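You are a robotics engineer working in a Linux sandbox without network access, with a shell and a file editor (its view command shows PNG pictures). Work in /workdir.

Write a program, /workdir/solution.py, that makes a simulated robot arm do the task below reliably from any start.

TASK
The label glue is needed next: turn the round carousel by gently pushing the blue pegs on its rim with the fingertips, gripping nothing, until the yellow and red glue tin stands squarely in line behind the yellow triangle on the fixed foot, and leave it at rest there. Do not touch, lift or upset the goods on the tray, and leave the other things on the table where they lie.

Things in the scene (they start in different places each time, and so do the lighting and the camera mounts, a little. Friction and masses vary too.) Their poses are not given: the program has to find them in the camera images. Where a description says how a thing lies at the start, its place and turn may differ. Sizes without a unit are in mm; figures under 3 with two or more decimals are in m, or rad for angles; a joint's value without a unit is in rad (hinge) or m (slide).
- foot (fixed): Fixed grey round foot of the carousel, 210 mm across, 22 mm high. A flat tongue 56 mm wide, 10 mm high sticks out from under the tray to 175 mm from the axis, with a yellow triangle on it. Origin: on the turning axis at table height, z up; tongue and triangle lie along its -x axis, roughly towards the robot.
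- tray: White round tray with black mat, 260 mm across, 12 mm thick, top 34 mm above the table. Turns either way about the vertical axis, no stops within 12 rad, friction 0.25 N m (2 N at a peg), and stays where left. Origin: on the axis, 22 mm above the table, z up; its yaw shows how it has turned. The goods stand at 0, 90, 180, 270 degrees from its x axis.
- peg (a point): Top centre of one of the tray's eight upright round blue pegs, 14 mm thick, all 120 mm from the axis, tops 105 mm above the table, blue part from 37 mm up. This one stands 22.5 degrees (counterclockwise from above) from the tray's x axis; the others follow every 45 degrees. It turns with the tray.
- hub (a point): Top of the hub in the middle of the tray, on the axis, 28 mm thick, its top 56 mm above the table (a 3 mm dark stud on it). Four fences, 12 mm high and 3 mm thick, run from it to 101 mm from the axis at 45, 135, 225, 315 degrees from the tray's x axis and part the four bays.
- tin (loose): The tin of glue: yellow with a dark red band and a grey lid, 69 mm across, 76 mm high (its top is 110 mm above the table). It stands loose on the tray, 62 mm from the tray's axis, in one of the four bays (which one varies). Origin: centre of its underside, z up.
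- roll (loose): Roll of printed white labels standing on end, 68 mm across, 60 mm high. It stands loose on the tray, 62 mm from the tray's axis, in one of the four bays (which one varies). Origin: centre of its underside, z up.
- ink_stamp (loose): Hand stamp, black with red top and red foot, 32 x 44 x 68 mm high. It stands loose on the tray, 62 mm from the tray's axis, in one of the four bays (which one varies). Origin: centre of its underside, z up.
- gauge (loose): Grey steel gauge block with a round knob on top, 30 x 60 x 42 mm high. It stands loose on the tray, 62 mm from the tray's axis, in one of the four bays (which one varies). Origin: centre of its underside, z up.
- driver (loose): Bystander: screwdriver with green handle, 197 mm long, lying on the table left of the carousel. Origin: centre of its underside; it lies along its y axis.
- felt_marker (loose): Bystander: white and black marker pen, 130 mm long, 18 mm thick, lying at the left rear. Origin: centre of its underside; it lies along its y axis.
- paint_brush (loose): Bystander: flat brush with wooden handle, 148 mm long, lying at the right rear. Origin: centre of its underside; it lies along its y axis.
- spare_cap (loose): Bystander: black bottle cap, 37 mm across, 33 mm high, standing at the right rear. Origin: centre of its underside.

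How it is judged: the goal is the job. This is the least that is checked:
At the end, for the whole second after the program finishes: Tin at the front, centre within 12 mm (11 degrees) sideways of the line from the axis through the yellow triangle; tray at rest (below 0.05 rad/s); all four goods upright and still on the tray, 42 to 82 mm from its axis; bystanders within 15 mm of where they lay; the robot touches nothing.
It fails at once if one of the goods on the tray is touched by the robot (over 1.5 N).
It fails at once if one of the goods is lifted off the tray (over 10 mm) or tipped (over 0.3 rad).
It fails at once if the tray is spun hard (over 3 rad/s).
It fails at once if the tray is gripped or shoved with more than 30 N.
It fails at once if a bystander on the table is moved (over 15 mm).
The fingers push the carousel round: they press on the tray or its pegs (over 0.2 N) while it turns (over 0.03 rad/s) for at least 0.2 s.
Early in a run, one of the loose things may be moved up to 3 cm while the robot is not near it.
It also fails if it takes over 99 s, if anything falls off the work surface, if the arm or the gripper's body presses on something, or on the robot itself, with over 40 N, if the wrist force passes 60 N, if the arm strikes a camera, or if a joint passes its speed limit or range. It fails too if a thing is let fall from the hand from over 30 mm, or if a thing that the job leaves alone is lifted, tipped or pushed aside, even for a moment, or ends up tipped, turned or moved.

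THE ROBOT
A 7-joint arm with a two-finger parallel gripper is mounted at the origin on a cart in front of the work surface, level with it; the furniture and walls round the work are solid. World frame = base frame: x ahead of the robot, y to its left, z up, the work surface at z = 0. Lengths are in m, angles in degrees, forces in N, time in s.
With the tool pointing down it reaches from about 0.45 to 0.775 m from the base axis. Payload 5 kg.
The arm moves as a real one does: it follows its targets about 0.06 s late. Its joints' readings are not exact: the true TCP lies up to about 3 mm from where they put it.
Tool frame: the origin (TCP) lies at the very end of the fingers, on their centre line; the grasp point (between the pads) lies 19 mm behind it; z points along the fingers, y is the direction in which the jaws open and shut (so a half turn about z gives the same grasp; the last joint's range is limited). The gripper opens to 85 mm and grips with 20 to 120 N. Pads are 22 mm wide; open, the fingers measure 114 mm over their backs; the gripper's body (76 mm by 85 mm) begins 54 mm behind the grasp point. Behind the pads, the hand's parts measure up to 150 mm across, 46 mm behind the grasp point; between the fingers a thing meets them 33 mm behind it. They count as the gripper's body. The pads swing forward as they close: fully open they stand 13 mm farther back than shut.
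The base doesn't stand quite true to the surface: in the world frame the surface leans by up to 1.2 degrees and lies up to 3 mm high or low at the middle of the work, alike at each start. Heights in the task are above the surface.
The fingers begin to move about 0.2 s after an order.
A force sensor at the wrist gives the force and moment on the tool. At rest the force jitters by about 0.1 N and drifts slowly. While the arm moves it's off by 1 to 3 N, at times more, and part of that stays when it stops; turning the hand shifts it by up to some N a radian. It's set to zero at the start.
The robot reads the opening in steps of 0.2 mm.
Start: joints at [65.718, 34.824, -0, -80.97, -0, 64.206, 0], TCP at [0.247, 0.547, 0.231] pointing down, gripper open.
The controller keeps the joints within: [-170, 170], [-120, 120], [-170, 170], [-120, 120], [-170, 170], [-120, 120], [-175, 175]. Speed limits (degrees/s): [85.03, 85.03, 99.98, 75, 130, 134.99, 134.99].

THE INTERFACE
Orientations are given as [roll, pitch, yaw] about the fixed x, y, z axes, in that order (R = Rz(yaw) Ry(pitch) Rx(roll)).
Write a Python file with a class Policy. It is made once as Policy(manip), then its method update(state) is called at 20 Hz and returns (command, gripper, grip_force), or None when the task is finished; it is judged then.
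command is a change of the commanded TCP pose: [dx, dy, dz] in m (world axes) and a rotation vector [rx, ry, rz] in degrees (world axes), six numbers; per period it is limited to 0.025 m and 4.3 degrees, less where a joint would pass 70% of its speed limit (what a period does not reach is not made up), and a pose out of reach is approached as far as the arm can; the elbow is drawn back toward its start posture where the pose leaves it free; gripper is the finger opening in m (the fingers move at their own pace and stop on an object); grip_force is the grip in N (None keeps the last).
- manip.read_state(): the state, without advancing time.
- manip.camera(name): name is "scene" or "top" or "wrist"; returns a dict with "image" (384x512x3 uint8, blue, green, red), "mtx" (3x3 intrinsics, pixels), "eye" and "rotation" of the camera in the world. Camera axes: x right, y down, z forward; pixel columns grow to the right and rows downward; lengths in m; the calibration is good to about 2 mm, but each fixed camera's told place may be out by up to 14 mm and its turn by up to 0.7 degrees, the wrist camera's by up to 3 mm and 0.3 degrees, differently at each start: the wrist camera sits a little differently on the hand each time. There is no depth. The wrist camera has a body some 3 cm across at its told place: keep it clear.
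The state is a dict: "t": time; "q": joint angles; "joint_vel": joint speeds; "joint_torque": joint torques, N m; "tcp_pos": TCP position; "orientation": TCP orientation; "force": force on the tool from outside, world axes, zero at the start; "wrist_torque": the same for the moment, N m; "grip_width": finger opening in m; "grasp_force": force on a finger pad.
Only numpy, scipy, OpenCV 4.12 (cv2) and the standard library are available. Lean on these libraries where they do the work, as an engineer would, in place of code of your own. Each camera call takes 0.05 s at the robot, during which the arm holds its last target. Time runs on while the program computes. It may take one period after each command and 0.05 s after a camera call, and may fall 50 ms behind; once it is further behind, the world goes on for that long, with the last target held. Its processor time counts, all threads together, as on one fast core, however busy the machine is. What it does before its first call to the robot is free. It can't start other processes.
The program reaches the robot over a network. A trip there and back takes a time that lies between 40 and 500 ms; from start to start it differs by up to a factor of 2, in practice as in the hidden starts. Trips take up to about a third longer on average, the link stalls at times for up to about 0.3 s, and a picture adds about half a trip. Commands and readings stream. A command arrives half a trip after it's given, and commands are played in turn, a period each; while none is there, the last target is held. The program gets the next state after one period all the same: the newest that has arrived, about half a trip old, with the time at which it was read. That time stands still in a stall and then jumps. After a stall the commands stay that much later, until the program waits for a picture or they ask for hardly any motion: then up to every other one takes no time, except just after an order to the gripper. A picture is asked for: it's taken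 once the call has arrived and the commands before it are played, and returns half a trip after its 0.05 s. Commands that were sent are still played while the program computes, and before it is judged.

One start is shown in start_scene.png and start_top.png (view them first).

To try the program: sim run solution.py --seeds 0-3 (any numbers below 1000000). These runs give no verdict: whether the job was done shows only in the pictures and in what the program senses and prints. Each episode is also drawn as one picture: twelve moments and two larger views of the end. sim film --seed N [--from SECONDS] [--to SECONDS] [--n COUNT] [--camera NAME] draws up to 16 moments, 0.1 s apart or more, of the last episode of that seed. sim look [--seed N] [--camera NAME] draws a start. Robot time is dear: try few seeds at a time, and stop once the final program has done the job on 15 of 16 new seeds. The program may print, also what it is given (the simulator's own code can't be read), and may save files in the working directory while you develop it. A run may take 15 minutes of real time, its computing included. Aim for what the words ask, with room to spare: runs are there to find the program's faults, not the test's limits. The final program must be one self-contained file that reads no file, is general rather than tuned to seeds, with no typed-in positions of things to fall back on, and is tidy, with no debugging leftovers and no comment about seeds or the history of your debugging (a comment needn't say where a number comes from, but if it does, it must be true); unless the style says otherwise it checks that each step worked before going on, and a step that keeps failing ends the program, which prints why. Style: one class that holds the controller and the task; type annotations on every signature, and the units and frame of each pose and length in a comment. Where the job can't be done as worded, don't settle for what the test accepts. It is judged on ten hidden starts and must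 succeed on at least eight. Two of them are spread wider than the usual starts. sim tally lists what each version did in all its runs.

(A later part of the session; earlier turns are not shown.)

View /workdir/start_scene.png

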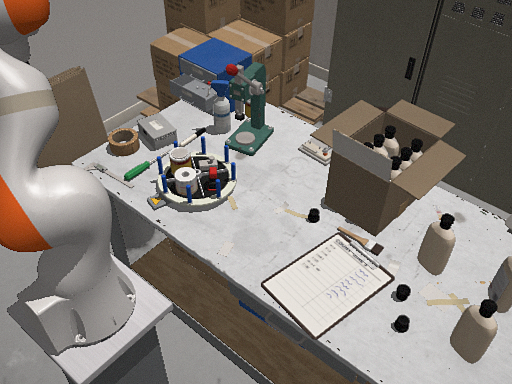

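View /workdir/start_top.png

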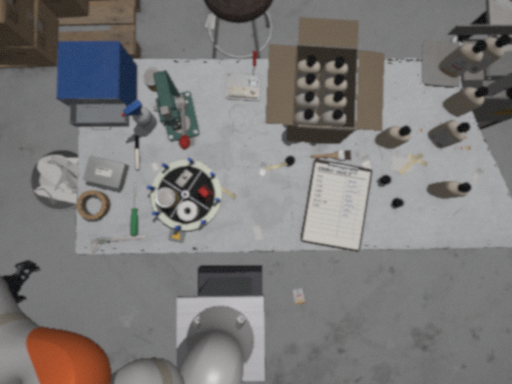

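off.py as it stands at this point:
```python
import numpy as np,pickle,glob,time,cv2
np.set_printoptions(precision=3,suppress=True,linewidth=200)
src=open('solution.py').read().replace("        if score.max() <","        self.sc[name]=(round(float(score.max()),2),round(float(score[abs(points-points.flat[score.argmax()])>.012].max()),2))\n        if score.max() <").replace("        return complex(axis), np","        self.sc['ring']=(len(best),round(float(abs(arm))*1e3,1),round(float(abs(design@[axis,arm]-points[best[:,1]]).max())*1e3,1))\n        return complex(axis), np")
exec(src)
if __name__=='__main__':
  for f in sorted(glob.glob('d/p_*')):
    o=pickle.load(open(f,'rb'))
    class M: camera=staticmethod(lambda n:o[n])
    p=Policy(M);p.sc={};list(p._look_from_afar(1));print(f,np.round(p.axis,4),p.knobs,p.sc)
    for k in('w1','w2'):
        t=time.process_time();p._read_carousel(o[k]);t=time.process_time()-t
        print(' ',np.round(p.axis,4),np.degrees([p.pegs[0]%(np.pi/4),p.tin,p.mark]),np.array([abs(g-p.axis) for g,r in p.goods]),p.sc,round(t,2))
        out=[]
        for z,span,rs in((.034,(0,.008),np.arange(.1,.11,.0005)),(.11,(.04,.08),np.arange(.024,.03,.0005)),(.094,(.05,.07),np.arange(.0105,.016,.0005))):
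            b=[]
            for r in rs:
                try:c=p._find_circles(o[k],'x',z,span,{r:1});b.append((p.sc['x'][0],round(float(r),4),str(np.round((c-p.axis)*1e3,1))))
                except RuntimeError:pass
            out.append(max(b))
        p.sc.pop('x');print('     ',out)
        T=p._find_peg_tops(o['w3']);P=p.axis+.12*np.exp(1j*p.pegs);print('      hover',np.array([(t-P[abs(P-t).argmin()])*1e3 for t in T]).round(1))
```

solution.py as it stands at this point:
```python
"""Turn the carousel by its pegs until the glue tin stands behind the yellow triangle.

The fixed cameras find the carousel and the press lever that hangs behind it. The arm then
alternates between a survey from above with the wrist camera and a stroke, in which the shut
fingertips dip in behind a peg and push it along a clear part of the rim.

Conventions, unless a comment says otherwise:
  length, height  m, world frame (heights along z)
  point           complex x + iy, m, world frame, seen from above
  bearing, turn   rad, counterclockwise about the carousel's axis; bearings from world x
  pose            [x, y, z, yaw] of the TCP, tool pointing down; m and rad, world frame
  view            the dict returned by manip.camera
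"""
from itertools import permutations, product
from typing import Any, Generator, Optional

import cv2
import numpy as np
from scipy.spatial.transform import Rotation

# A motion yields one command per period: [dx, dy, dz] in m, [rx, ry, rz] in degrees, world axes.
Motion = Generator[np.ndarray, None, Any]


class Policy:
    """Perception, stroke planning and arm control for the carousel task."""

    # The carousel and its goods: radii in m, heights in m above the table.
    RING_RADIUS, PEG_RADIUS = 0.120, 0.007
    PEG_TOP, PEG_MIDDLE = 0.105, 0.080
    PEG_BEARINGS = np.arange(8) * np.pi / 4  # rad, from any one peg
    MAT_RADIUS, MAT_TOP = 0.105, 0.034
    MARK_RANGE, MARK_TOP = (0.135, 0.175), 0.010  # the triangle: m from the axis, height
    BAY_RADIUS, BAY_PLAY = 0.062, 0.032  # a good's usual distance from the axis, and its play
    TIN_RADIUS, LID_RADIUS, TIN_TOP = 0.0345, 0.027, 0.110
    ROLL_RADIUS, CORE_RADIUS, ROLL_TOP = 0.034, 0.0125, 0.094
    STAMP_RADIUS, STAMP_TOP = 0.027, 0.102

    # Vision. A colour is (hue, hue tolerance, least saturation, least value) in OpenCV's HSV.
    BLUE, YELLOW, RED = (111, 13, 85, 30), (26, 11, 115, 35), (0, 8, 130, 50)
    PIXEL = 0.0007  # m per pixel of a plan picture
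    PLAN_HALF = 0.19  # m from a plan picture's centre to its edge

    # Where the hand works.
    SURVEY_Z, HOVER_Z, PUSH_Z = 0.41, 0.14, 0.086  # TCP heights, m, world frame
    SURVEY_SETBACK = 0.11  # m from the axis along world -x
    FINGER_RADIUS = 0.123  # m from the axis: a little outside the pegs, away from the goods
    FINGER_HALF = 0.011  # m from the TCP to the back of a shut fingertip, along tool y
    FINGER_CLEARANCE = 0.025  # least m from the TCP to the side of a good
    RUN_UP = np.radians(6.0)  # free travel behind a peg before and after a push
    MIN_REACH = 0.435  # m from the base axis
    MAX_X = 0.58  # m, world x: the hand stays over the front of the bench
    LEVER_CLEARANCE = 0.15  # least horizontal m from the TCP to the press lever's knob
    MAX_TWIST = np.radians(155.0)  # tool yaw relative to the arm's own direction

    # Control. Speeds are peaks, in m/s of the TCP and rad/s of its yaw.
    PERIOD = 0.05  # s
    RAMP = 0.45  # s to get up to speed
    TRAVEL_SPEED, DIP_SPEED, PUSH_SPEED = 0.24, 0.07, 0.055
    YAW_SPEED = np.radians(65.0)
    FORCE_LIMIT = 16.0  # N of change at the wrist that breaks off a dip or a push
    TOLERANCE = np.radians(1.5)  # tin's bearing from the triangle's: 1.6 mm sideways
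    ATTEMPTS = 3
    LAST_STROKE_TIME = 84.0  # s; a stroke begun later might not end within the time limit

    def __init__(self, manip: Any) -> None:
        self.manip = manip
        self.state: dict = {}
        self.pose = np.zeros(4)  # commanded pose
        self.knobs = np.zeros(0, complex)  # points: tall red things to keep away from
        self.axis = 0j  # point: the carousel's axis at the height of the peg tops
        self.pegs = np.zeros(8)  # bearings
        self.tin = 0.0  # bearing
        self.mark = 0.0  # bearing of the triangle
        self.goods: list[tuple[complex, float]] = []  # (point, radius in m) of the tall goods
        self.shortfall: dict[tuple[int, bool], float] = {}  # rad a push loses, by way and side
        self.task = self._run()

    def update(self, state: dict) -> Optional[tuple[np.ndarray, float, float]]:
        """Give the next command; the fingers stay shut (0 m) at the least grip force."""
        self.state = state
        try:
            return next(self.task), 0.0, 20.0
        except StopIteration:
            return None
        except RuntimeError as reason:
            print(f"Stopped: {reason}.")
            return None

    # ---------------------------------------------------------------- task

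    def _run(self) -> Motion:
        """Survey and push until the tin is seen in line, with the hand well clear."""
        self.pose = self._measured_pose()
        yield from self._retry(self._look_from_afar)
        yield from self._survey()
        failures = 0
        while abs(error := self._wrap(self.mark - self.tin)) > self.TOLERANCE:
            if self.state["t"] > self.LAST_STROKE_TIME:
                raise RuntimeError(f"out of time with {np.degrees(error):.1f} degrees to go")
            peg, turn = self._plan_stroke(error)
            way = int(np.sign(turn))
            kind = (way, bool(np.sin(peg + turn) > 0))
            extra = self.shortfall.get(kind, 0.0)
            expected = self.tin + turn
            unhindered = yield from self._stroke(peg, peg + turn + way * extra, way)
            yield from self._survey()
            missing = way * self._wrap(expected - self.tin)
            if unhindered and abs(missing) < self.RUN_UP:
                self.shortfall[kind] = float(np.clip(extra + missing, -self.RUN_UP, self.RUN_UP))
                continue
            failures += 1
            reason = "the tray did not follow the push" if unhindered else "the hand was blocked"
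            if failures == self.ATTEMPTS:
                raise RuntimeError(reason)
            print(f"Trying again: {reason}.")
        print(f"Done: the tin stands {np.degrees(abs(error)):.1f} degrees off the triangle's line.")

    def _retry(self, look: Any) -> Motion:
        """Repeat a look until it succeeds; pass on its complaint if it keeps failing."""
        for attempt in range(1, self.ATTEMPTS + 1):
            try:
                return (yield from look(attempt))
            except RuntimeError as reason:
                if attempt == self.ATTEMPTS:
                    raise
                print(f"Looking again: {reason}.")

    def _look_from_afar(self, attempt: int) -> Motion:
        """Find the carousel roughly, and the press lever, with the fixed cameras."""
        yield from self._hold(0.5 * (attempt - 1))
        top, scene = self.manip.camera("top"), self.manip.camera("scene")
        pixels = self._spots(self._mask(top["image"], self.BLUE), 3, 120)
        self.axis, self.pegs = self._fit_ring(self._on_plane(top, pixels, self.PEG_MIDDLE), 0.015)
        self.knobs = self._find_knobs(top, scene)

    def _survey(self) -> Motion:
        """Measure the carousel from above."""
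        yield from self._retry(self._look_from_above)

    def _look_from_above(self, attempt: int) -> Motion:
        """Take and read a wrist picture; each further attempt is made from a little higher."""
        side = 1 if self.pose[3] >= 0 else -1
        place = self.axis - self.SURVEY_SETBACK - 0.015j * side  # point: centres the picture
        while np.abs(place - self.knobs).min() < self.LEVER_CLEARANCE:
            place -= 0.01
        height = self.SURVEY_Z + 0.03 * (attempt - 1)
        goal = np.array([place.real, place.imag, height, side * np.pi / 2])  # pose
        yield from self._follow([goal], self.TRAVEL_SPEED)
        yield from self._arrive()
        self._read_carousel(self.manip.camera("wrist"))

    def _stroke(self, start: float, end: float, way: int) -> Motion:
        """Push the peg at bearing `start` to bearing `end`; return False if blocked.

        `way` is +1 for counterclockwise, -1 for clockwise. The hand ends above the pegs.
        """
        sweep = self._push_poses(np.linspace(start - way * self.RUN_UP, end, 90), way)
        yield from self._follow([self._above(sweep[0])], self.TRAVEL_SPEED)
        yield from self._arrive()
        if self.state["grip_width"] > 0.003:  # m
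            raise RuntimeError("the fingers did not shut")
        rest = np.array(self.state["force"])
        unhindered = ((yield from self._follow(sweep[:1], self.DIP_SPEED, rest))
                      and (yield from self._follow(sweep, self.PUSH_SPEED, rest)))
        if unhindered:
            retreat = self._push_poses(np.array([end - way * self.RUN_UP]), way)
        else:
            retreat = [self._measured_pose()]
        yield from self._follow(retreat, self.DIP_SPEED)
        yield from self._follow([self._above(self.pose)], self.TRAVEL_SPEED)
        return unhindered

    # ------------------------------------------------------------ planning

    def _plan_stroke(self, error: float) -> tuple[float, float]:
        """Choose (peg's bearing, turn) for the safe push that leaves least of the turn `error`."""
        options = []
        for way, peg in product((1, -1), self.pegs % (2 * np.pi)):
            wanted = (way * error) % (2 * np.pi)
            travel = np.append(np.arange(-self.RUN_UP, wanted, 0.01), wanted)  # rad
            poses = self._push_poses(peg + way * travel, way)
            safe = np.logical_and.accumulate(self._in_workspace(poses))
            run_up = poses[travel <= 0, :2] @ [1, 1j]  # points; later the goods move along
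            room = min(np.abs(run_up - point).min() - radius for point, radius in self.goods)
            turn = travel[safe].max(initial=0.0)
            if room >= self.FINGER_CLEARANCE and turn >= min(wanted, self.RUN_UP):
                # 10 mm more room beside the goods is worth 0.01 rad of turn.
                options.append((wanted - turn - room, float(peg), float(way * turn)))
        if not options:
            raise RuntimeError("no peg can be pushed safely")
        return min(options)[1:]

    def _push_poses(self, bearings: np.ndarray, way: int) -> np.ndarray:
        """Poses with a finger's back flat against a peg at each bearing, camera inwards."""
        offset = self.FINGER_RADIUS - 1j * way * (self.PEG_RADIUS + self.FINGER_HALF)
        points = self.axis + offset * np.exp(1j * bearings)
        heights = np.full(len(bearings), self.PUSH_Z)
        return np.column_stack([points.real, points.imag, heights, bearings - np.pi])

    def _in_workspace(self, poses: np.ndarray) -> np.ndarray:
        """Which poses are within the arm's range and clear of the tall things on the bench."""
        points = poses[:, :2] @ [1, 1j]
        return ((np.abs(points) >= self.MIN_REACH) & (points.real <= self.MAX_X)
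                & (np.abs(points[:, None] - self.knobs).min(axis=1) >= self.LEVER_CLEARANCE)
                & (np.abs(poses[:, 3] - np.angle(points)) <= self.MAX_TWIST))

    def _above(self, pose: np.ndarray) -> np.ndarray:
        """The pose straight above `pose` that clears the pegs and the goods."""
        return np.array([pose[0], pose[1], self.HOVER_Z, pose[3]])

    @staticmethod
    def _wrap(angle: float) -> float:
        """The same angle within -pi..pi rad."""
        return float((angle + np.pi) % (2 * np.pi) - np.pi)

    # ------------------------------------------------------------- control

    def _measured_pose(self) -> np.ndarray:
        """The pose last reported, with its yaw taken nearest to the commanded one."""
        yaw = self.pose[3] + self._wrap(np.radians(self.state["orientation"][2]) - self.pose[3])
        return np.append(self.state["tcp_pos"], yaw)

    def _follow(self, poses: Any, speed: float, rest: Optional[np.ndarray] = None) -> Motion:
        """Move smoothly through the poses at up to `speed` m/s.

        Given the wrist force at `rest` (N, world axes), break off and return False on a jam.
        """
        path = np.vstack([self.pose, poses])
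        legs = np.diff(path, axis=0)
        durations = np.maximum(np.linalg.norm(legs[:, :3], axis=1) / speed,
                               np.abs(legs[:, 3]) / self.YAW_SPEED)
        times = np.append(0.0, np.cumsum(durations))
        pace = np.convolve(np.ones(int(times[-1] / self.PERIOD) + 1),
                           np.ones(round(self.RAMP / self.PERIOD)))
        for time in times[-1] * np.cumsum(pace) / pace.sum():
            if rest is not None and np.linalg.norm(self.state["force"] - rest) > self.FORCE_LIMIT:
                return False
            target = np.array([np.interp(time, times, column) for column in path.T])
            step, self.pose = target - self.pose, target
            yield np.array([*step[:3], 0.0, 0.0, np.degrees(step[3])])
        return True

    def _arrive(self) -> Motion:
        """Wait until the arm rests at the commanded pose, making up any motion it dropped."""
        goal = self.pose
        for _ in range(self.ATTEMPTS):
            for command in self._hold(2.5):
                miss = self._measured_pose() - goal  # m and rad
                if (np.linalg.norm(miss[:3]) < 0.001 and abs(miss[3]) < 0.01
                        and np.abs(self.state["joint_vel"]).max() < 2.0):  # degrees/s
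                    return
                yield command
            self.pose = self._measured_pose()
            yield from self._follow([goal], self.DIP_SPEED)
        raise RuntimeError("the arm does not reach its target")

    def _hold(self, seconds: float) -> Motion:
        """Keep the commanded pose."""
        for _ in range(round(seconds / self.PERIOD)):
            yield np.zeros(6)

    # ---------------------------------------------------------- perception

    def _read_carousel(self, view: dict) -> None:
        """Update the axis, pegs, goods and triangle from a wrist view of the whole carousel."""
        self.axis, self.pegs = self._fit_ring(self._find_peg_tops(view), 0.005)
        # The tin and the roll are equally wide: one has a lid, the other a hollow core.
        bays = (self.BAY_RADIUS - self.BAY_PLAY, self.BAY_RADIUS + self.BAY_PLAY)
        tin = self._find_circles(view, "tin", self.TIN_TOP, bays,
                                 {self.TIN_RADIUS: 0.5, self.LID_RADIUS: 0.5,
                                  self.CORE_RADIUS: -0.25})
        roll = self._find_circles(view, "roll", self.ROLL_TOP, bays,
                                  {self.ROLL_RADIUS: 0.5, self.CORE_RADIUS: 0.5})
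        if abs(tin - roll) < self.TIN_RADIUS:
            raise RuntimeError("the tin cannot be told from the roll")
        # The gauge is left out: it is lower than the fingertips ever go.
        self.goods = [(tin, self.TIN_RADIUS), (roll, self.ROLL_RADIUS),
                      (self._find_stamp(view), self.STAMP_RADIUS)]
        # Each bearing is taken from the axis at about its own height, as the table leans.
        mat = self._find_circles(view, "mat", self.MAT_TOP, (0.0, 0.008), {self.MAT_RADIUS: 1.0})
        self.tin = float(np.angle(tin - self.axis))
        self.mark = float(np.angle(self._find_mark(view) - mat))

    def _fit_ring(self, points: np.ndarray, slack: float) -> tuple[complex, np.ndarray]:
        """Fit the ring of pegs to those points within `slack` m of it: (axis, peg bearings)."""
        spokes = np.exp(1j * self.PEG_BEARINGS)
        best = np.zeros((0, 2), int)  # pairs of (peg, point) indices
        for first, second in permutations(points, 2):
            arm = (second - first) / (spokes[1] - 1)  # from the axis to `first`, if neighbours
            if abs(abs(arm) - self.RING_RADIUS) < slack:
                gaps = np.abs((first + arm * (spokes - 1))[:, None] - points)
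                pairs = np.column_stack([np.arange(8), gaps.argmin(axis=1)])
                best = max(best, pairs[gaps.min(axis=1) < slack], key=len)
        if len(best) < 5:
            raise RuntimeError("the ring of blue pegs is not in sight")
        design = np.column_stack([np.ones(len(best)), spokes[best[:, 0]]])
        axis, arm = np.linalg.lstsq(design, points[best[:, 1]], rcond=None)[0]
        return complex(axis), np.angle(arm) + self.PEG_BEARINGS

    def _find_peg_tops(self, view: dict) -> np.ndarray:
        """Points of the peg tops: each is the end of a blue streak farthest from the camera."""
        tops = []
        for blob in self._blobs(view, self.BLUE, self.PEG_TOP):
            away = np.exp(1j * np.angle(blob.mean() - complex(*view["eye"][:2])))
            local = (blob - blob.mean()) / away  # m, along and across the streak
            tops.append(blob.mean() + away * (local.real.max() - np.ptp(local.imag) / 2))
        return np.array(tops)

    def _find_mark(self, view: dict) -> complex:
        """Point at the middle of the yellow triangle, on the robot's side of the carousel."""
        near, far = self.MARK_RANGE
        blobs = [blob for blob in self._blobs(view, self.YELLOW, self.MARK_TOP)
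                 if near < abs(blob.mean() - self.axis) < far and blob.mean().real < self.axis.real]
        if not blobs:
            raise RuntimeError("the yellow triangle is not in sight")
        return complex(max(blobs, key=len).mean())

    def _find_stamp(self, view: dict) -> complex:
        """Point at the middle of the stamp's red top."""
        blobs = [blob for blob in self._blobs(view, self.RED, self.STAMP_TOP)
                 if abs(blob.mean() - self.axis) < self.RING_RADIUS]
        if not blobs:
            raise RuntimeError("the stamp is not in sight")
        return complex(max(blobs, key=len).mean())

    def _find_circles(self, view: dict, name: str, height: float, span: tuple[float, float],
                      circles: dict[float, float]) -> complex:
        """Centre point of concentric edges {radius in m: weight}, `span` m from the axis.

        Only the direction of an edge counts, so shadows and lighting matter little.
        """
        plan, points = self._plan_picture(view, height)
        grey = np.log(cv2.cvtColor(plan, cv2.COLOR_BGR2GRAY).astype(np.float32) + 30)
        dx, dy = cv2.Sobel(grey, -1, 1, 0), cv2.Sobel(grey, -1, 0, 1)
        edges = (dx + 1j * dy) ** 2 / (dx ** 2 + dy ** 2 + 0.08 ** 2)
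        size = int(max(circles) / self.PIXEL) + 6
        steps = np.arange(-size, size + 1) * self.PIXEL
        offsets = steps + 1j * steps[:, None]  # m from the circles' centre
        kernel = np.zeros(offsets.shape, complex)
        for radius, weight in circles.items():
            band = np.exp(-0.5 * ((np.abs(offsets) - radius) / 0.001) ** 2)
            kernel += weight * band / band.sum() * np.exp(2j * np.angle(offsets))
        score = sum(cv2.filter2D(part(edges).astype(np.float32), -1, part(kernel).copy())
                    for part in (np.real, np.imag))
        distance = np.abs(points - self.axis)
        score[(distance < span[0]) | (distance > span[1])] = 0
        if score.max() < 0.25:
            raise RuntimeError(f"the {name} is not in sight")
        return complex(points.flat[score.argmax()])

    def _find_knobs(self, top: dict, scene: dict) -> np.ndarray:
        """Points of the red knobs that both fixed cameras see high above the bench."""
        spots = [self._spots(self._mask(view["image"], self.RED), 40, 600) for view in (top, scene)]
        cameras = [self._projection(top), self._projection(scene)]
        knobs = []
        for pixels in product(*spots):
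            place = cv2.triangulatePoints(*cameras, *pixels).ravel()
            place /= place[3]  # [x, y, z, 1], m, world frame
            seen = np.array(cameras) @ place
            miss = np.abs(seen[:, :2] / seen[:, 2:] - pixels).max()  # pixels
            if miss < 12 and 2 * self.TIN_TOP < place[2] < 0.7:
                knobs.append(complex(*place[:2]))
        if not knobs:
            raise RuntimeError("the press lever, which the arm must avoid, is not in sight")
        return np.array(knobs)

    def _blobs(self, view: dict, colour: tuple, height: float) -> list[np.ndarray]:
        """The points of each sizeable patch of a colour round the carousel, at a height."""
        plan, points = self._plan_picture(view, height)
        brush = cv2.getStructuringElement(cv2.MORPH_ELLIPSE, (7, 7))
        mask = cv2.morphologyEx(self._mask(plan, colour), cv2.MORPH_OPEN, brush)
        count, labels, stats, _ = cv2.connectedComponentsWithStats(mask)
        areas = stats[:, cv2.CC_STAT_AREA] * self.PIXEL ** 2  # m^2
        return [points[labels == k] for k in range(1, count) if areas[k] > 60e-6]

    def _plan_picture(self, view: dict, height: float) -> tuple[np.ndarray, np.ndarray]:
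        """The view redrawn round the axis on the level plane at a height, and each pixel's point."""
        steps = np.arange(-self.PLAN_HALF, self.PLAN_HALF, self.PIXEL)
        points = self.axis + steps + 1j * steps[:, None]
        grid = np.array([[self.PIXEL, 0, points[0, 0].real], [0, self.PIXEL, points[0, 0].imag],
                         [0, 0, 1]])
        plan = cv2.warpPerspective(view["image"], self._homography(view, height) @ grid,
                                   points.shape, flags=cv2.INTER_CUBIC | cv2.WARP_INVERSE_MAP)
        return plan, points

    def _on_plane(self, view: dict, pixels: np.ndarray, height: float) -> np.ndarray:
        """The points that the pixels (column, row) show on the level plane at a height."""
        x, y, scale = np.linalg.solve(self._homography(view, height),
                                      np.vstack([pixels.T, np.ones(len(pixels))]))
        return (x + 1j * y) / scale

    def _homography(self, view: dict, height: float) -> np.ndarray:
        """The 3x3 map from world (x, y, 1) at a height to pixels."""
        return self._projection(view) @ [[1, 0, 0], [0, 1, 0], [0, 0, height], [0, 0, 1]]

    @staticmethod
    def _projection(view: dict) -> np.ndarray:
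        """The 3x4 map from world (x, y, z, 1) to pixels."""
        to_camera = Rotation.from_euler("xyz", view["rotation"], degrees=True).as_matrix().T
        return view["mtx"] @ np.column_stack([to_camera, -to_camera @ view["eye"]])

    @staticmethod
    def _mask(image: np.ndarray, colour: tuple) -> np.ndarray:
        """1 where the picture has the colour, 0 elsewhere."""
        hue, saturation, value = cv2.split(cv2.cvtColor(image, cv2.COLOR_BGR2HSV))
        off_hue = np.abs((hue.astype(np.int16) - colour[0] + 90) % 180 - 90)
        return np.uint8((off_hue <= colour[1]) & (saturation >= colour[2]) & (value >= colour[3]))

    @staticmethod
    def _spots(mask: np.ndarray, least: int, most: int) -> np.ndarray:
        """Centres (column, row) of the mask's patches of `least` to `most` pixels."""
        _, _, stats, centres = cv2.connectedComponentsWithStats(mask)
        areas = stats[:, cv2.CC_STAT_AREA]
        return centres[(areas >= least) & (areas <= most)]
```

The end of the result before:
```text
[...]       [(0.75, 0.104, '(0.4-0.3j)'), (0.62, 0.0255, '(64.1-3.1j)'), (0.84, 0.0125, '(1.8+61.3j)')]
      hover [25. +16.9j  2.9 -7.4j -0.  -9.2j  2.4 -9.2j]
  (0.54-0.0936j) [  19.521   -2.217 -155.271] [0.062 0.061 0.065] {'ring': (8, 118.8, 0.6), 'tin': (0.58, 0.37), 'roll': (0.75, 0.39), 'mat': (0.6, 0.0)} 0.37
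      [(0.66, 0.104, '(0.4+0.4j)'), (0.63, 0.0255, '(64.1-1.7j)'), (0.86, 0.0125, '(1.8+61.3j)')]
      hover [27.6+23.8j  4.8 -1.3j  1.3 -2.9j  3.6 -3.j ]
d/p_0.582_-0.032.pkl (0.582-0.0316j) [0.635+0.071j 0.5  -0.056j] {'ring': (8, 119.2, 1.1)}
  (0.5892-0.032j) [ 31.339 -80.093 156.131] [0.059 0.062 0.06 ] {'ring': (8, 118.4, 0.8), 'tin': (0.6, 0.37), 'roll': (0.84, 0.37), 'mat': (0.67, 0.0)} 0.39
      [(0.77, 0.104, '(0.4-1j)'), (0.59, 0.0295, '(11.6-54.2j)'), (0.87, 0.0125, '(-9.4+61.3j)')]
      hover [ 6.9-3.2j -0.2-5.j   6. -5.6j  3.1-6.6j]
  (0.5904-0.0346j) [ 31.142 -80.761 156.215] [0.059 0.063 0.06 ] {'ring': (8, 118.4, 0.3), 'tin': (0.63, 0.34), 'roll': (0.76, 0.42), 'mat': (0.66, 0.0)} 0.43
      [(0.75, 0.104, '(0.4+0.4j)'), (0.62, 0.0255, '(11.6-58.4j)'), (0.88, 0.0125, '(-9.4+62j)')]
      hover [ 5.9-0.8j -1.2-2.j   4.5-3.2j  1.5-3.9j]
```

```bash
cd /workdir; cat > off2.py <<'E'
from off import *
prof=[]
rs=np.arange(.010,.038,.001)
for f in sorted(glob.glob('d/p_*')):
    o=pickle.load(open(f,'rb'))
    class M: camera=staticmethod(lambda n:o[n])
    p=Policy(M);p.sc={};list(p._look_from_afar(1));p._read_carousel(o['w1'])
    S=[]
    for k in('top','scene'):
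        _,_,st,ce=cv2.connectedComponentsWithStats(p._mask(o[k]['image'],p.RED));S.append([(c,s) for c,s in zip(ce,st) if 25<s[4]<600])
    cams=[p._projection(o[k]) for k in('top','scene')];print(f)
    for a,b in product(*S):
        X=cv2.triangulatePoints(*cams,a[0],b[0]).ravel();X/=X[3];seen=np.array(cams)@X
        m=abs(seen[:,:2]/seen[:,2:]-[a[0],b[0]]).max()
        if m<30:print(' ',X[:3],round(m,1),a[1],b[1],2*np.sqrt(np.array([a[1][4],b[1][4]])/np.pi)*seen[:,2]/[380,508])
    for k in('w1','w2'):
        p._read_carousel(o[k]);c=p.goods[0][0];plan,pts=p._plan_picture(o[k],.11)
        g=np.log(cv2.cvtColor(plan,6).astype('f4')+30);G=cv2.Sobel(g,-1,1,0)+1j*cv2.Sobel(g,-1,0,1)
        e=(G**2/(abs(G)**2+.08**2)*np.exp(-2j*np.angle(pts-c))).real
        prof.append([e[abs(abs(pts-c)-r)<.0006].mean() for r in rs])
print(np.c_[rs,np.array(prof).T])
E
python3 off2.py
```

```text
d/p_0.514_-0.075.pkl
  [0.642 0.066 0.392] 2.2 [188 138   9  13  83] [232  70  12  11 109] [0.028 0.033]
  [ 0.756  0.148 -0.195] 0.8 [188 138   9  13  83] [238 187  15   5  30] [0.044 0.024]
  [ 0.717  0.197 -0.224] 9.5 [188 138   9  13  83] [215 188  10  13  97] [0.045 0.043]
  [ 0.733  0.219 -0.337] 10.0 [188 138   9  13  83] [213 202  14  12  36] [0.048 0.028]
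  [ 0.489 -0.058  0.514] 5.9 [222 201  12  13  94] [232  70  12  11 109] [0.026 0.028]
  [ 0.509 -0.05   0.116] 9.0 [222 201  12  13  94] [238 187  15   5  30] [0.038 0.018]
  [ 0.477 -0.012  0.091] 1.5 [222 201  12  13  94] [215 188  10  13  97] [0.038 0.033]
  [ 0.477 -0.006  0.022] 1.9 [222 201  12  13  94] [213 202  14  12  36] [0.04  0.021]
d/p_0.533_0.029.pkl
  [0.65  0.08  0.392] 3.2 [186 138   9  13  86] [220  63  13  12 114] [0.029 0.035]
  [ 0.696  0.219 -0.122] 16.4 [186 138   9  13  86] [195 171  13   6  27] [0.043 0.022]
  [ 0.776  0.178 -0.216] 1.3 [186 138   9  13  86] [231 179  12  11 106] [0.046 0.046]
  [ 0.511 -0.054  0.508] 4.3 [233 184  12  11  94] [220  63  13  12 114] [0.027 0.029]
  [0.49  0.    0.152] 17.9 [233 184  12  11  94] [195 171  13   6  27] [0.037 0.017]
  [ 0.546 -0.039  0.085] 2.4 [233 184  12  11  94] [231 179  12  11 106] [0.039 0.036]
d/p_0.541_-0.092.pkl
  [0.644 0.068 0.389] 1.0 [187 140   9  13  86] [220  77  12  11 107] [0.029 0.033]
  [ 0.82   0.117 -0.245] 10.4 [187 140   9  13  86] [256 197  14   5  31] [0.046 0.025]
  [ 0.796  0.19  -0.375] 1.4 [187 140   9  13  86] [232 212   9  13 103] [0.05  0.047]
  [ 0.829  0.201 -0.497] 0.3 [187 140   9  13  86] [238 224   6  13  34] [0.053 0.029]
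  [ 0.463 -0.097  0.541] 0.2 [246 204  14  15 118] [220  77  12  11 107] [0.028 0.026]
  [ 0.505 -0.138  0.16 ] 11.7 [246 204  14  15 118] [256 197  14   5  31] [0.041 0.018]
  [ 0.474 -0.099  0.086] 0.1 [246 204  14  15 118] [232 212   9  13 103] [0.043 0.033]
  [ 0.482 -0.105  0.024] 1.5 [246 204  14  15 118] [238 224   6  13  34] [0.045 0.02 ]
d/p_0.582_-0.032.pkl
  [0.635 0.071 0.395] 1.0 [182 147   9  13  87] [219  65  13  12 110] [0.028 0.033]
  [ 0.744  0.17  -0.216] 0.7 [182 147   9  13  87] [227 183  11  10  78] [0.045 0.039]
  [ 0.5   -0.056  0.512] 0.5 [227 195  15  15 118] [219  65  13  12 110] [0.028 0.028]
  [ 0.52  -0.039  0.093] 0.2 [227 195  15  15 118] [227 183  11  10  78] [0.042 0.03 ]
[[ 0.01   0.023  0.022  0.022  0.009  0.018  0.019  0.04   0.034]
 [ 0.011  0.036  0.026  0.03   0.025  0.019  0.019  0.034  0.034]
 [ 0.012  0.014  0.021  0.031  0.031  0.007  0.006  0.008  0.027]
 [ 0.013  0.007 -0.011  0.025  0.024  0.002 -0.002  0.006 -0.001]
 [ 0.014  0.004 -0.013 -0.     0.004 -0.004 -0.001 -0.007 -0.002]
 [ 0.015 -0.009 -0.012 -0.012 -0.002 -0.016 -0.005 -0.007 -0.003]
 [ 0.016 -0.005 -0.019 -0.018 -0.007 -0.007 -0.015 -0.008 -0.02 ]
 [ 0.017 -0.01  -0.023  0.    -0.019 -0.007 -0.011 -0.008 -0.015]
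 [ 0.018  0.002 -0.018 -0.014 -0.032 -0.009 -0.011  0.005 -0.014]
 [ 0.019 -0.001 -0.011 -0.034 -0.035 -0.006 -0.018 -0.005 -0.021]
 [ 0.02   0.001 -0.022 -0.044 -0.033 -0.016 -0.023 -0.027 -0.034]
 [ 0.021  0.018 -0.    -0.039 -0.001 -0.008 -0.017 -0.003 -0.025]
 [ 0.022  0.085  0.131  0.015  0.107  0.069  0.065  0.095  0.05 ]
 [ 0.023  0.325  0.358  0.166  0.381  0.322  0.335  0.356  0.297]
 [ 0.024  0.457  0.448  0.612  0.546  0.633  0.612  0.544  0.682]
 [ 0.025  0.284  0.27   0.547  0.453  0.442  0.447  0.242  0.378]
 [ 0.026  0.607  0.549  0.493  0.549  0.479  0.541  0.628  0.727]
 [ 0.027  0.689  0.71   0.667  0.465  0.793  0.762  0.761  0.68 ]
 [ 0.028  0.477  0.453  0.448  0.349  0.392  0.348  0.308  0.253]
 [ 0.029  0.192  0.217  0.181  0.094  0.048  0.031  0.11   0.102]
 [ 0.03   0.072  0.053  0.161  0.141  0.04   0.037  0.054  0.13 ]
 [ 0.031  0.109  0.097  0.236  0.356  0.297  0.33   0.319  0.326]
 [ 0.032  0.595  0.565  0.647  0.639  0.734  0.769  0.753  0.87 ]
 [ 0.033  0.889  0.847  0.907  0.802  0.684  0.69   0.704  0.868]
 [ 0.034  0.79   0.762  0.872  0.836  0.65   0.627  0.738  0.832]
 [ 0.035  0.718  0.624  0.743  0.683  0.629  0.612  0.637  0.667]
 [ 0.036  0.359  0.452  0.496  0.307  0.347  0.357  0.406  0.423]
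 [ 0.037  0.262  0.225  0.335  0.321  0.116  0.215  0.237  0.321]]
```

```bash
cd /workdir; cat > ed.py <<'E'
s=open('solution.py').read()
def r(a,b):
    global s
    assert s.count(a)==1,a
    s=s.replace(a,b)
r("self.knobs = np.zeros(0, complex)  # points: tall red things to keep away from","self.knob = 0j  # point: the end of the press lever")
r("self.knobs = self._find_knobs(","self.knob = self._find_knob(")
r("np.abs(place - self.knobs).min()","abs(place - self.knob)")
r("np.abs(points[:, None] - self.knobs).min(axis=1)","np.abs(points - self.knob)")
r('''    def _find_knobs(self, top: dict, scene: dict) -> np.ndarray:
        """Points of the red knobs that both fixed cameras see high above the bench."""
''','''    def _find_knob(self, top: dict, scene: dict) -> complex:
        """Point of the red knob that both fixed cameras see high above the bench."""
''')
r("        return np.array(knobs)\n","""        # Pairing the knob with the red stamp gives a phantom nearer the robot than the knob.
        return max(knobs, key=np.real)
""")
r("MAT_RADIUS, MAT_TOP = 0.105","MAT_RADIUS, MAT_TOP = 0.1045")
r("TIN_RADIUS, LID_RADIUS, TIN_TOP = 0.0345, 0.027, 0.110","TIN_RADIUS, TIN_TOP = 0.0345, 0.110\n    LID_EDGES = (0.024, 0.0268, 0.0335)  # radii of the circles that show on the tin's lid")
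r("""        tin = self._find_circles(view, "tin", self.TIN_TOP, bays,
                                 {self.TIN_RADIUS: 0.5, self.LID_RADIUS: 0.5,
                                  self.CORE_RADIUS: -0.25})
""","""        tin = self._find_circles(view, "tin", self.TIN_TOP, bays, self.LID_EDGES)
""")
r("{self.ROLL_RADIUS: 0.5, self.CORE_RADIUS: 0.5}","(self.CORE_RADIUS, self.ROLL_RADIUS)")
r("{self.MAT_RADIUS: 1.0}","(self.MAT_RADIUS,)")
r("circles: dict[float, float]) -> complex","radii: tuple[float, ...]) -> complex")
r("concentric edges {radius in m: weight}, `span` m from the axis.","concentric edges of these radii (m), within `span` m from the axis.")
r("max(circles)","max(radii)")
r("for radius, weight in circles.items():","for radius in radii:")
r("kernel += weight * band / band.sum() * np","kernel += band / band.sum() / len(radii) * np")
r("score.max() < 0.25:","score.max() < 0.35:  # 1 for whole, sharp circles")
r("dict[tuple[int, bool], float] = {}  # rad a push loses, by way and side","dict[int, float] = {1: 0.0, -1: 0.0}  # rad a push loses, either way")
r("""            kind = (way, bool(np.sin(peg + turn) > 0))
            extra = self.shortfall.get(kind, 0.0)
""","            extra = self.shortfall[way]\n")
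r("self.shortfall[kind]","self.shortfall[way]")
r('''        rest = np.array(self.state["force"])
''','''        shift = yield from self._retry(self._look_closely)
        offset = np.array([shift.real, shift.imag, 0.0, 0.0])  # change of pose
        sweep += offset
        rest = np.array(self.state["force"])
''')
r("self._follow(sweep[:1], self.DIP_SPEED, rest)","self._follow(dip, self.DIP_SPEED, rest)")
r("        sweep += offset\n","        sweep += offset\n        dip = [self._above(sweep[0]), sweep[0]]\n")
r("end - way * self.RUN_UP]), way)","end - way * self.RUN_UP]), way) + offset")
r('''    def _stroke(''','''    def _look_closely(self, attempt: int) -> Motion:
        """Return how far the two pegs by the fingers are from their surveyed points (x + iy, m)."""
        yield from self._hold(0.2 * (attempt - 1))
        tops = self._find_peg_tops(self.manip.camera("wrist"))
        ring = self.axis + self.RING_RADIUS * np.exp(1j * self.pegs)
        beside = ring[np.argsort(np.abs(ring - complex(*self.pose[:2])))[:2]]
        shifts = [top - peg for top, peg in product(tops, beside) if abs(top - peg) < 0.018]
        if not shifts:
            raise RuntimeError("the pegs are not where they were seen from above")
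        return complex(np.mean(shifts))

    def _stroke(''')
r("look: Any)","look: Callable[[int], Motion])")
r("Any, Generator","Any, Callable, Generator")
r("poses: Any,","poses: ArrayLike,")
r("from scipy","from numpy.typing import ArrayLike\nfrom scipy")
open('solution.py','w').write(s)
E
python3 ed.py; python3 off.py | grep -v '^      '
cat > plan.py <<'E'
import numpy as np
from solution import Policy
rng=np.random.default_rng(0);res=[]
for i in range(1500):
    p=Policy(None);p.knob=.643+.072j;p.axis=complex(rng.uniform(.46,.63),rng.uniform(-.18,.2))
    tin=rng.uniform(-np.pi,np.pi);mark=np.pi+rng.uniform(-.6,.6);n=0;rr=np.array([.064,.064,.064]);rr[rng.integers(3)]=rng.uniform(.06,.082);k=rng.permutation([1,2,3])
    while abs(e:=p._wrap(mark-tin))>.02 and n<20:
        p.pegs=tin+np.pi/8+p.PEG_BEARINGS;u=np.exp(1j*tin);p.goods=[(p.axis+rr[0]*u,.0345),(p.axis+rr[1]*u*1j**k[0],.034),(p.axis+rr[2]*u*1j**k[1],.027)]
        try: tin+=p._plan_stroke(e)[1];n+=1
        except RuntimeError: n=30
    res.append(n)
    if n>5:print(n,np.round(p.axis,3),rr.round(3),round(e,2))
print(np.bincount(res))
E
python3 plan.py | tail -20
cat > mkdbg.py <<'E'
s=open('solution.py').read().replace("        if score.max() <","        self.sc[name]=(round(float(score.max()),2),round(float(score[abs(points-points.flat[score.argmax()])>.012].max()),2))\n        if score.max() <").replace("        return complex(axis), np","        self.sc['ring']=(len(best),round(float(abs(arm))*1e3,1))\n        return complex(axis), np")
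s+='''
import pickle
Base=Policy
class Policy(Base):
    sc={};n=0;tag=None;fm=0
    def _read_carousel(s,v):
        if s.tag is None: s.tag=f"{s.axis.real:.3f}_{s.axis.imag:.3f}";print('tag',s.tag,'knob',np.round(s.knob,3))
        s.n+=1;pickle.dump((v,s.axis),open(f'd/r_{s.tag}_{s.n}.pkl','wb'))
        super()._read_carousel(v)
        pickle.dump((v,s.axis),open(f'd/last_{s.tag}.pkl','wb'))
        g=np.array([(g-s.axis)*np.exp(-1j*s.tin)*1e3 for g,r in s.goods]).round()
        print(f"t={s.state['t']:.1f} err={np.degrees(s._wrap(s.mark-s.tin)):.1f} mark={np.degrees(s.mark):.1f}",g,*s.sc.values())
    def _look_closely(s,a):
        s.sh=yield from super()._look_closely(a);return s.sh
    def _follow(s,p,v,rest=None):
        g=super()._follow(p,v,rest)
        while True:
            try:c=next(g)
            except StopIteration as e:return e.value
            if rest is not None:s.fm=max(s.fm,np.linalg.norm(s.state['force']-rest))
            yield c
    def _stroke(s,a,b,w):
        s.fm=0;r=yield from super()._stroke(a,b,w)
        print(f"  stroke {np.degrees(a):.1f}->{np.degrees(b):.1f} shift {np.round(s.sh*1e3,1)} F {s.fm:.1f}",r);return r
'''
open('dbg.py','w').write(s)
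E
```

```text
30 (0.627+0.072j) [0.079 0.064 0.064] -0.12
20 (0.539-0.075j) [0.064 0.064 0.077] 1.76
20 (0.493+0.118j) [0.064 0.072 0.064] -2.07
20 (0.616+0.107j) [0.081 0.064 0.064] 2.38
20 (0.505+0.109j) [0.064 0.074 0.064] -3.06
20 (0.628+0.138j) [0.076 0.064 0.064] 0.91
20 (0.461+0.081j) [0.064 0.064 0.075] -1.57
20 (0.502+0.005j) [0.064 0.07  0.064] 2.27
20 (0.543+0.008j) [0.081 0.064 0.064] -2.92
30 (0.628+0.046j) [0.064 0.074 0.064] 0.6
20 (0.516-0.008j) [0.069 0.064 0.064] -2.51
20 (0.533-0.064j) [0.073 0.064 0.064] -1.11
20 (0.618+0.139j) [0.069 0.064 0.064] -1.18
20 (0.625+0.119j) [0.064 0.072 0.064] -2.36
20 (0.544-0.04j) [0.079 0.064 0.064] -0.9
20 (0.473-0.089j) [0.064 0.064 0.081] 2.4
7 (0.539+0.025j) [0.07  0.064 0.064] 0.0
20 (0.511+0.025j) [0.08  0.064 0.064] -1.38
[  6 666 480 191  90   6   1   1   0   0   0   0   0   0   0   0   0   0
   0   0  51   0   0   0   0   0   0   0   0   0   8]
Traceback (most recent call last):
  File "/workdir/off.py", line 9, in <module>
    p=Policy(M);p.sc={};list(p._look_from_afar(1));print(f,np.round(p.axis,4),p.knobs,p.sc)
                                                                              ^^^^^^^
AttributeError: 'Policy' object has no attribute 'knobs'. Did you mean: 'knob'?
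```

```bash
cd /workdir; cat > ed.py <<'E'
s=open('solution.py').read()
def r(a,b):
    global s
    assert s.count(a)==1,a
    s=s.replace(a,b)
a=s.index("    def _plan_stroke");b=s.index("    def _push_poses")
s=s[:a]+'''    def _plan_stroke(self, error: float) -> tuple[float, float, float]:
        """The first stroke of the shortest safe plan for the turn `error`, either way round.

        Returns the peg's bearing, the turn, and the fingers' distance from the axis in m.
        """
        for radius in self.FINGER_RADII:
            plans = [self._plan_turn(turn, radius)
                     for turn in (error, error - np.copysign(2 * np.pi, error))]
            if any(plans):
                return (*min(filter(None, plans), key=len)[0], radius)
        raise RuntimeError("the pegs cannot be pushed far enough without touching something")

    def _plan_turn(self, turn: float, radius: float) -> list[tuple[float, float]]:
        """Split a turn into strokes (peg's present bearing, turn); empty if it can't be done.

        The fingers run `radius` m from the axis.
        """
        way, done, strokes = int(np.sign(turn)), 0.0, []
        rooms = {}  # m between the TCP and the goods, by peg; the goods turn with the pegs
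        for peg in self.pegs:
            run_up = self._push_poses(np.linspace(peg - way * self.RUN_UP, peg, 5), way, radius)
            rooms[peg] = min(np.abs(run_up[:, :2] @ [1, 1j] - point).min() - size
                             for point, size in self.goods)
        while (left := abs(turn - done)) > 1e-6:
            travel = np.append(np.arange(-self.RUN_UP, left, 0.01), left)  # rad
            options = []
            for peg, room in rooms.items():
                poses = self._push_poses((peg + done) % (2 * np.pi) + way * travel, way, radius)
                gain = travel[np.logical_and.accumulate(self._in_workspace(poses))].max(initial=0)
                if room >= self.FINGER_CLEARANCE and gain >= min(left, self.RUN_UP):
                    # 10 mm more room beside the goods is worth 0.05 rad of turn.
                    options.append((gain + 5 * room, peg % (2 * np.pi), way * gain))
            if not options:
                return []
            strokes.append(max(options)[1:])
            done += strokes[-1][1]
        return strokes

'''+s[b:]
r('''way: int) -> np.ndarray:
        """Poses with a finger's back flat against a peg at each bearing, camera inwards."""
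        offset = self.FINGER_RADIUS -''','''way: int, radius: float) -> np.ndarray:
        """Poses `radius` m out, camera inwards, with a finger's back on a peg at each bearing."""
        offset = radius -''')
r("    FINGER_RADIUS = 0.123  # m from the axis: a little outside the pegs, away from the goods","    FINGER_RADII = (0.123, 0.127)  # m from the axis; the outer one where goods crowd the rim")
r("FINGER_CLEARANCE = 0.025","FINGER_CLEARANCE = 0.021")
r("LEVER_CLEARANCE = 0.15","LEVER_CLEARANCE = 0.135")
r("MAX_X = 0.58","MAX_X = 0.59")
r("peg, turn = self._plan","peg, turn, radius = self._plan")
r("way * extra, way)","way * extra, way, radius)")
r("end: float, way: int)","end: float, way: int, radius: float)")
r("-1 for clockwise. The hand ends above the pegs.","-1 for clockwise. The fingers run `radius` m from the\n        axis and end above the pegs.")
r("end, 90), way)","end, 90), way, radius)")
r("way) + offset","way, radius) + offset")
open('solution.py','w').write(s)
E
python3 ed.py; sed -i 's/p.knobs/p.knob/' off.py; sed -i 's/a,b,w)/a,b,w,rad)/g; s/F {s.fm:.1f}"/F {s.fm:.1f} r {rad}"/' mkdbg.py; python3 off.py | grep -v '^      '; python3 plan.py | tail -20
```

```text
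d/p_0.514_-0.075.pkl (0.5143-0.0749j) (0.64238303712948+0.06577251055477486j) {'ring': (8, 120.7, 0.5)}
  (0.5115-0.0612j) [  14.159   35.029 -175.024] [0.063 0.062 0.066] {'ring': (8, 119.4, 0.6), 'tin': (0.58, 0.34), 'roll': (0.75, 0.37), 'mat': (0.75, 0.0)} 0.3
  (0.5136-0.0621j) [  14.158   35.548 -175.244] [0.063 0.063 0.065] {'ring': (8, 119.7, 0.4), 'tin': (0.57, 0.36), 'roll': (0.75, 0.42), 'mat': (0.75, 0.0)} 0.24
d/p_0.533_0.029.pkl (0.5328+0.0291j) (0.6500716580794443+0.08010027536742467j) {'ring': (8, 121.5, 1.0)}
  (0.5201+0.0252j) [ 27.021  94.151 156.611] [0.062 0.059 0.077] {'ring': (8, 118.9, 0.7), 'tin': (0.62, 0.35), 'roll': (0.86, 0.42), 'mat': (0.81, 0.0)} 0.29
  (0.5179+0.0275j) [ 26.924  94.151 156.75 ] [0.062 0.059 0.079] {'ring': (8, 118.8, 0.8), 'tin': (0.57, 0.37), 'roll': (0.88, 0.38), 'mat': (0.7, 0.0)} 0.23
d/p_0.541_-0.092.pkl (0.5413-0.0921j) (0.6441887609607794+0.06835287859211692j) {'ring': (8, 119.9, 0.4)}
  (0.5415-0.0873j) [  19.616   -2.192 -155.057] [0.063 0.061 0.065] {'ring': (8, 118.9, 0.5), 'tin': (0.57, 0.34), 'roll': (0.81, 0.34), 'mat': (0.74, 0.0)} 0.21
  (0.54-0.0936j) [  19.521   -2.217 -155.271] [0.062 0.061 0.065] {'ring': (8, 118.8, 0.6), 'tin': (0.58, 0.35), 'roll': (0.75, 0.39), 'mat': (0.65, 0.0)} 0.23
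d/p_0.582_-0.032.pkl (0.582-0.0316j) (0.6348863447871548+0.07084625222167759j) {'ring': (8, 119.2, 1.1)}
  (0.5892-0.032j) [ 31.339 -80.208 156.37 ] [0.06  0.062 0.06 ] {'ring': (8, 118.4, 0.8), 'tin': (0.57, 0.36), 'roll': (0.84, 0.37), 'mat': (0.74, 0.0)} 0.24
  (0.5904-0.0346j) [ 31.142 -80.093 156.215] [0.059 0.063 0.06 ] {'ring': (8, 118.4, 0.3), 'tin': (0.63, 0.38), 'roll': (0.76, 0.42), 'mat': (0.73, 0.0)} 0.24
30 (0.514-0.02j) [0.064 0.077 0.064] 2.47
6 (0.501-0.059j) [0.073 0.064 0.064] 0.0
6 (0.625+0.119j) [0.064 0.072 0.064] 0.0
[  6 724 511 180  67   9   2   0   0   0   0   0   0   0   0   0   0   0
   0   0   0   0   0   0   0   0   0   0   0   0   1]
```

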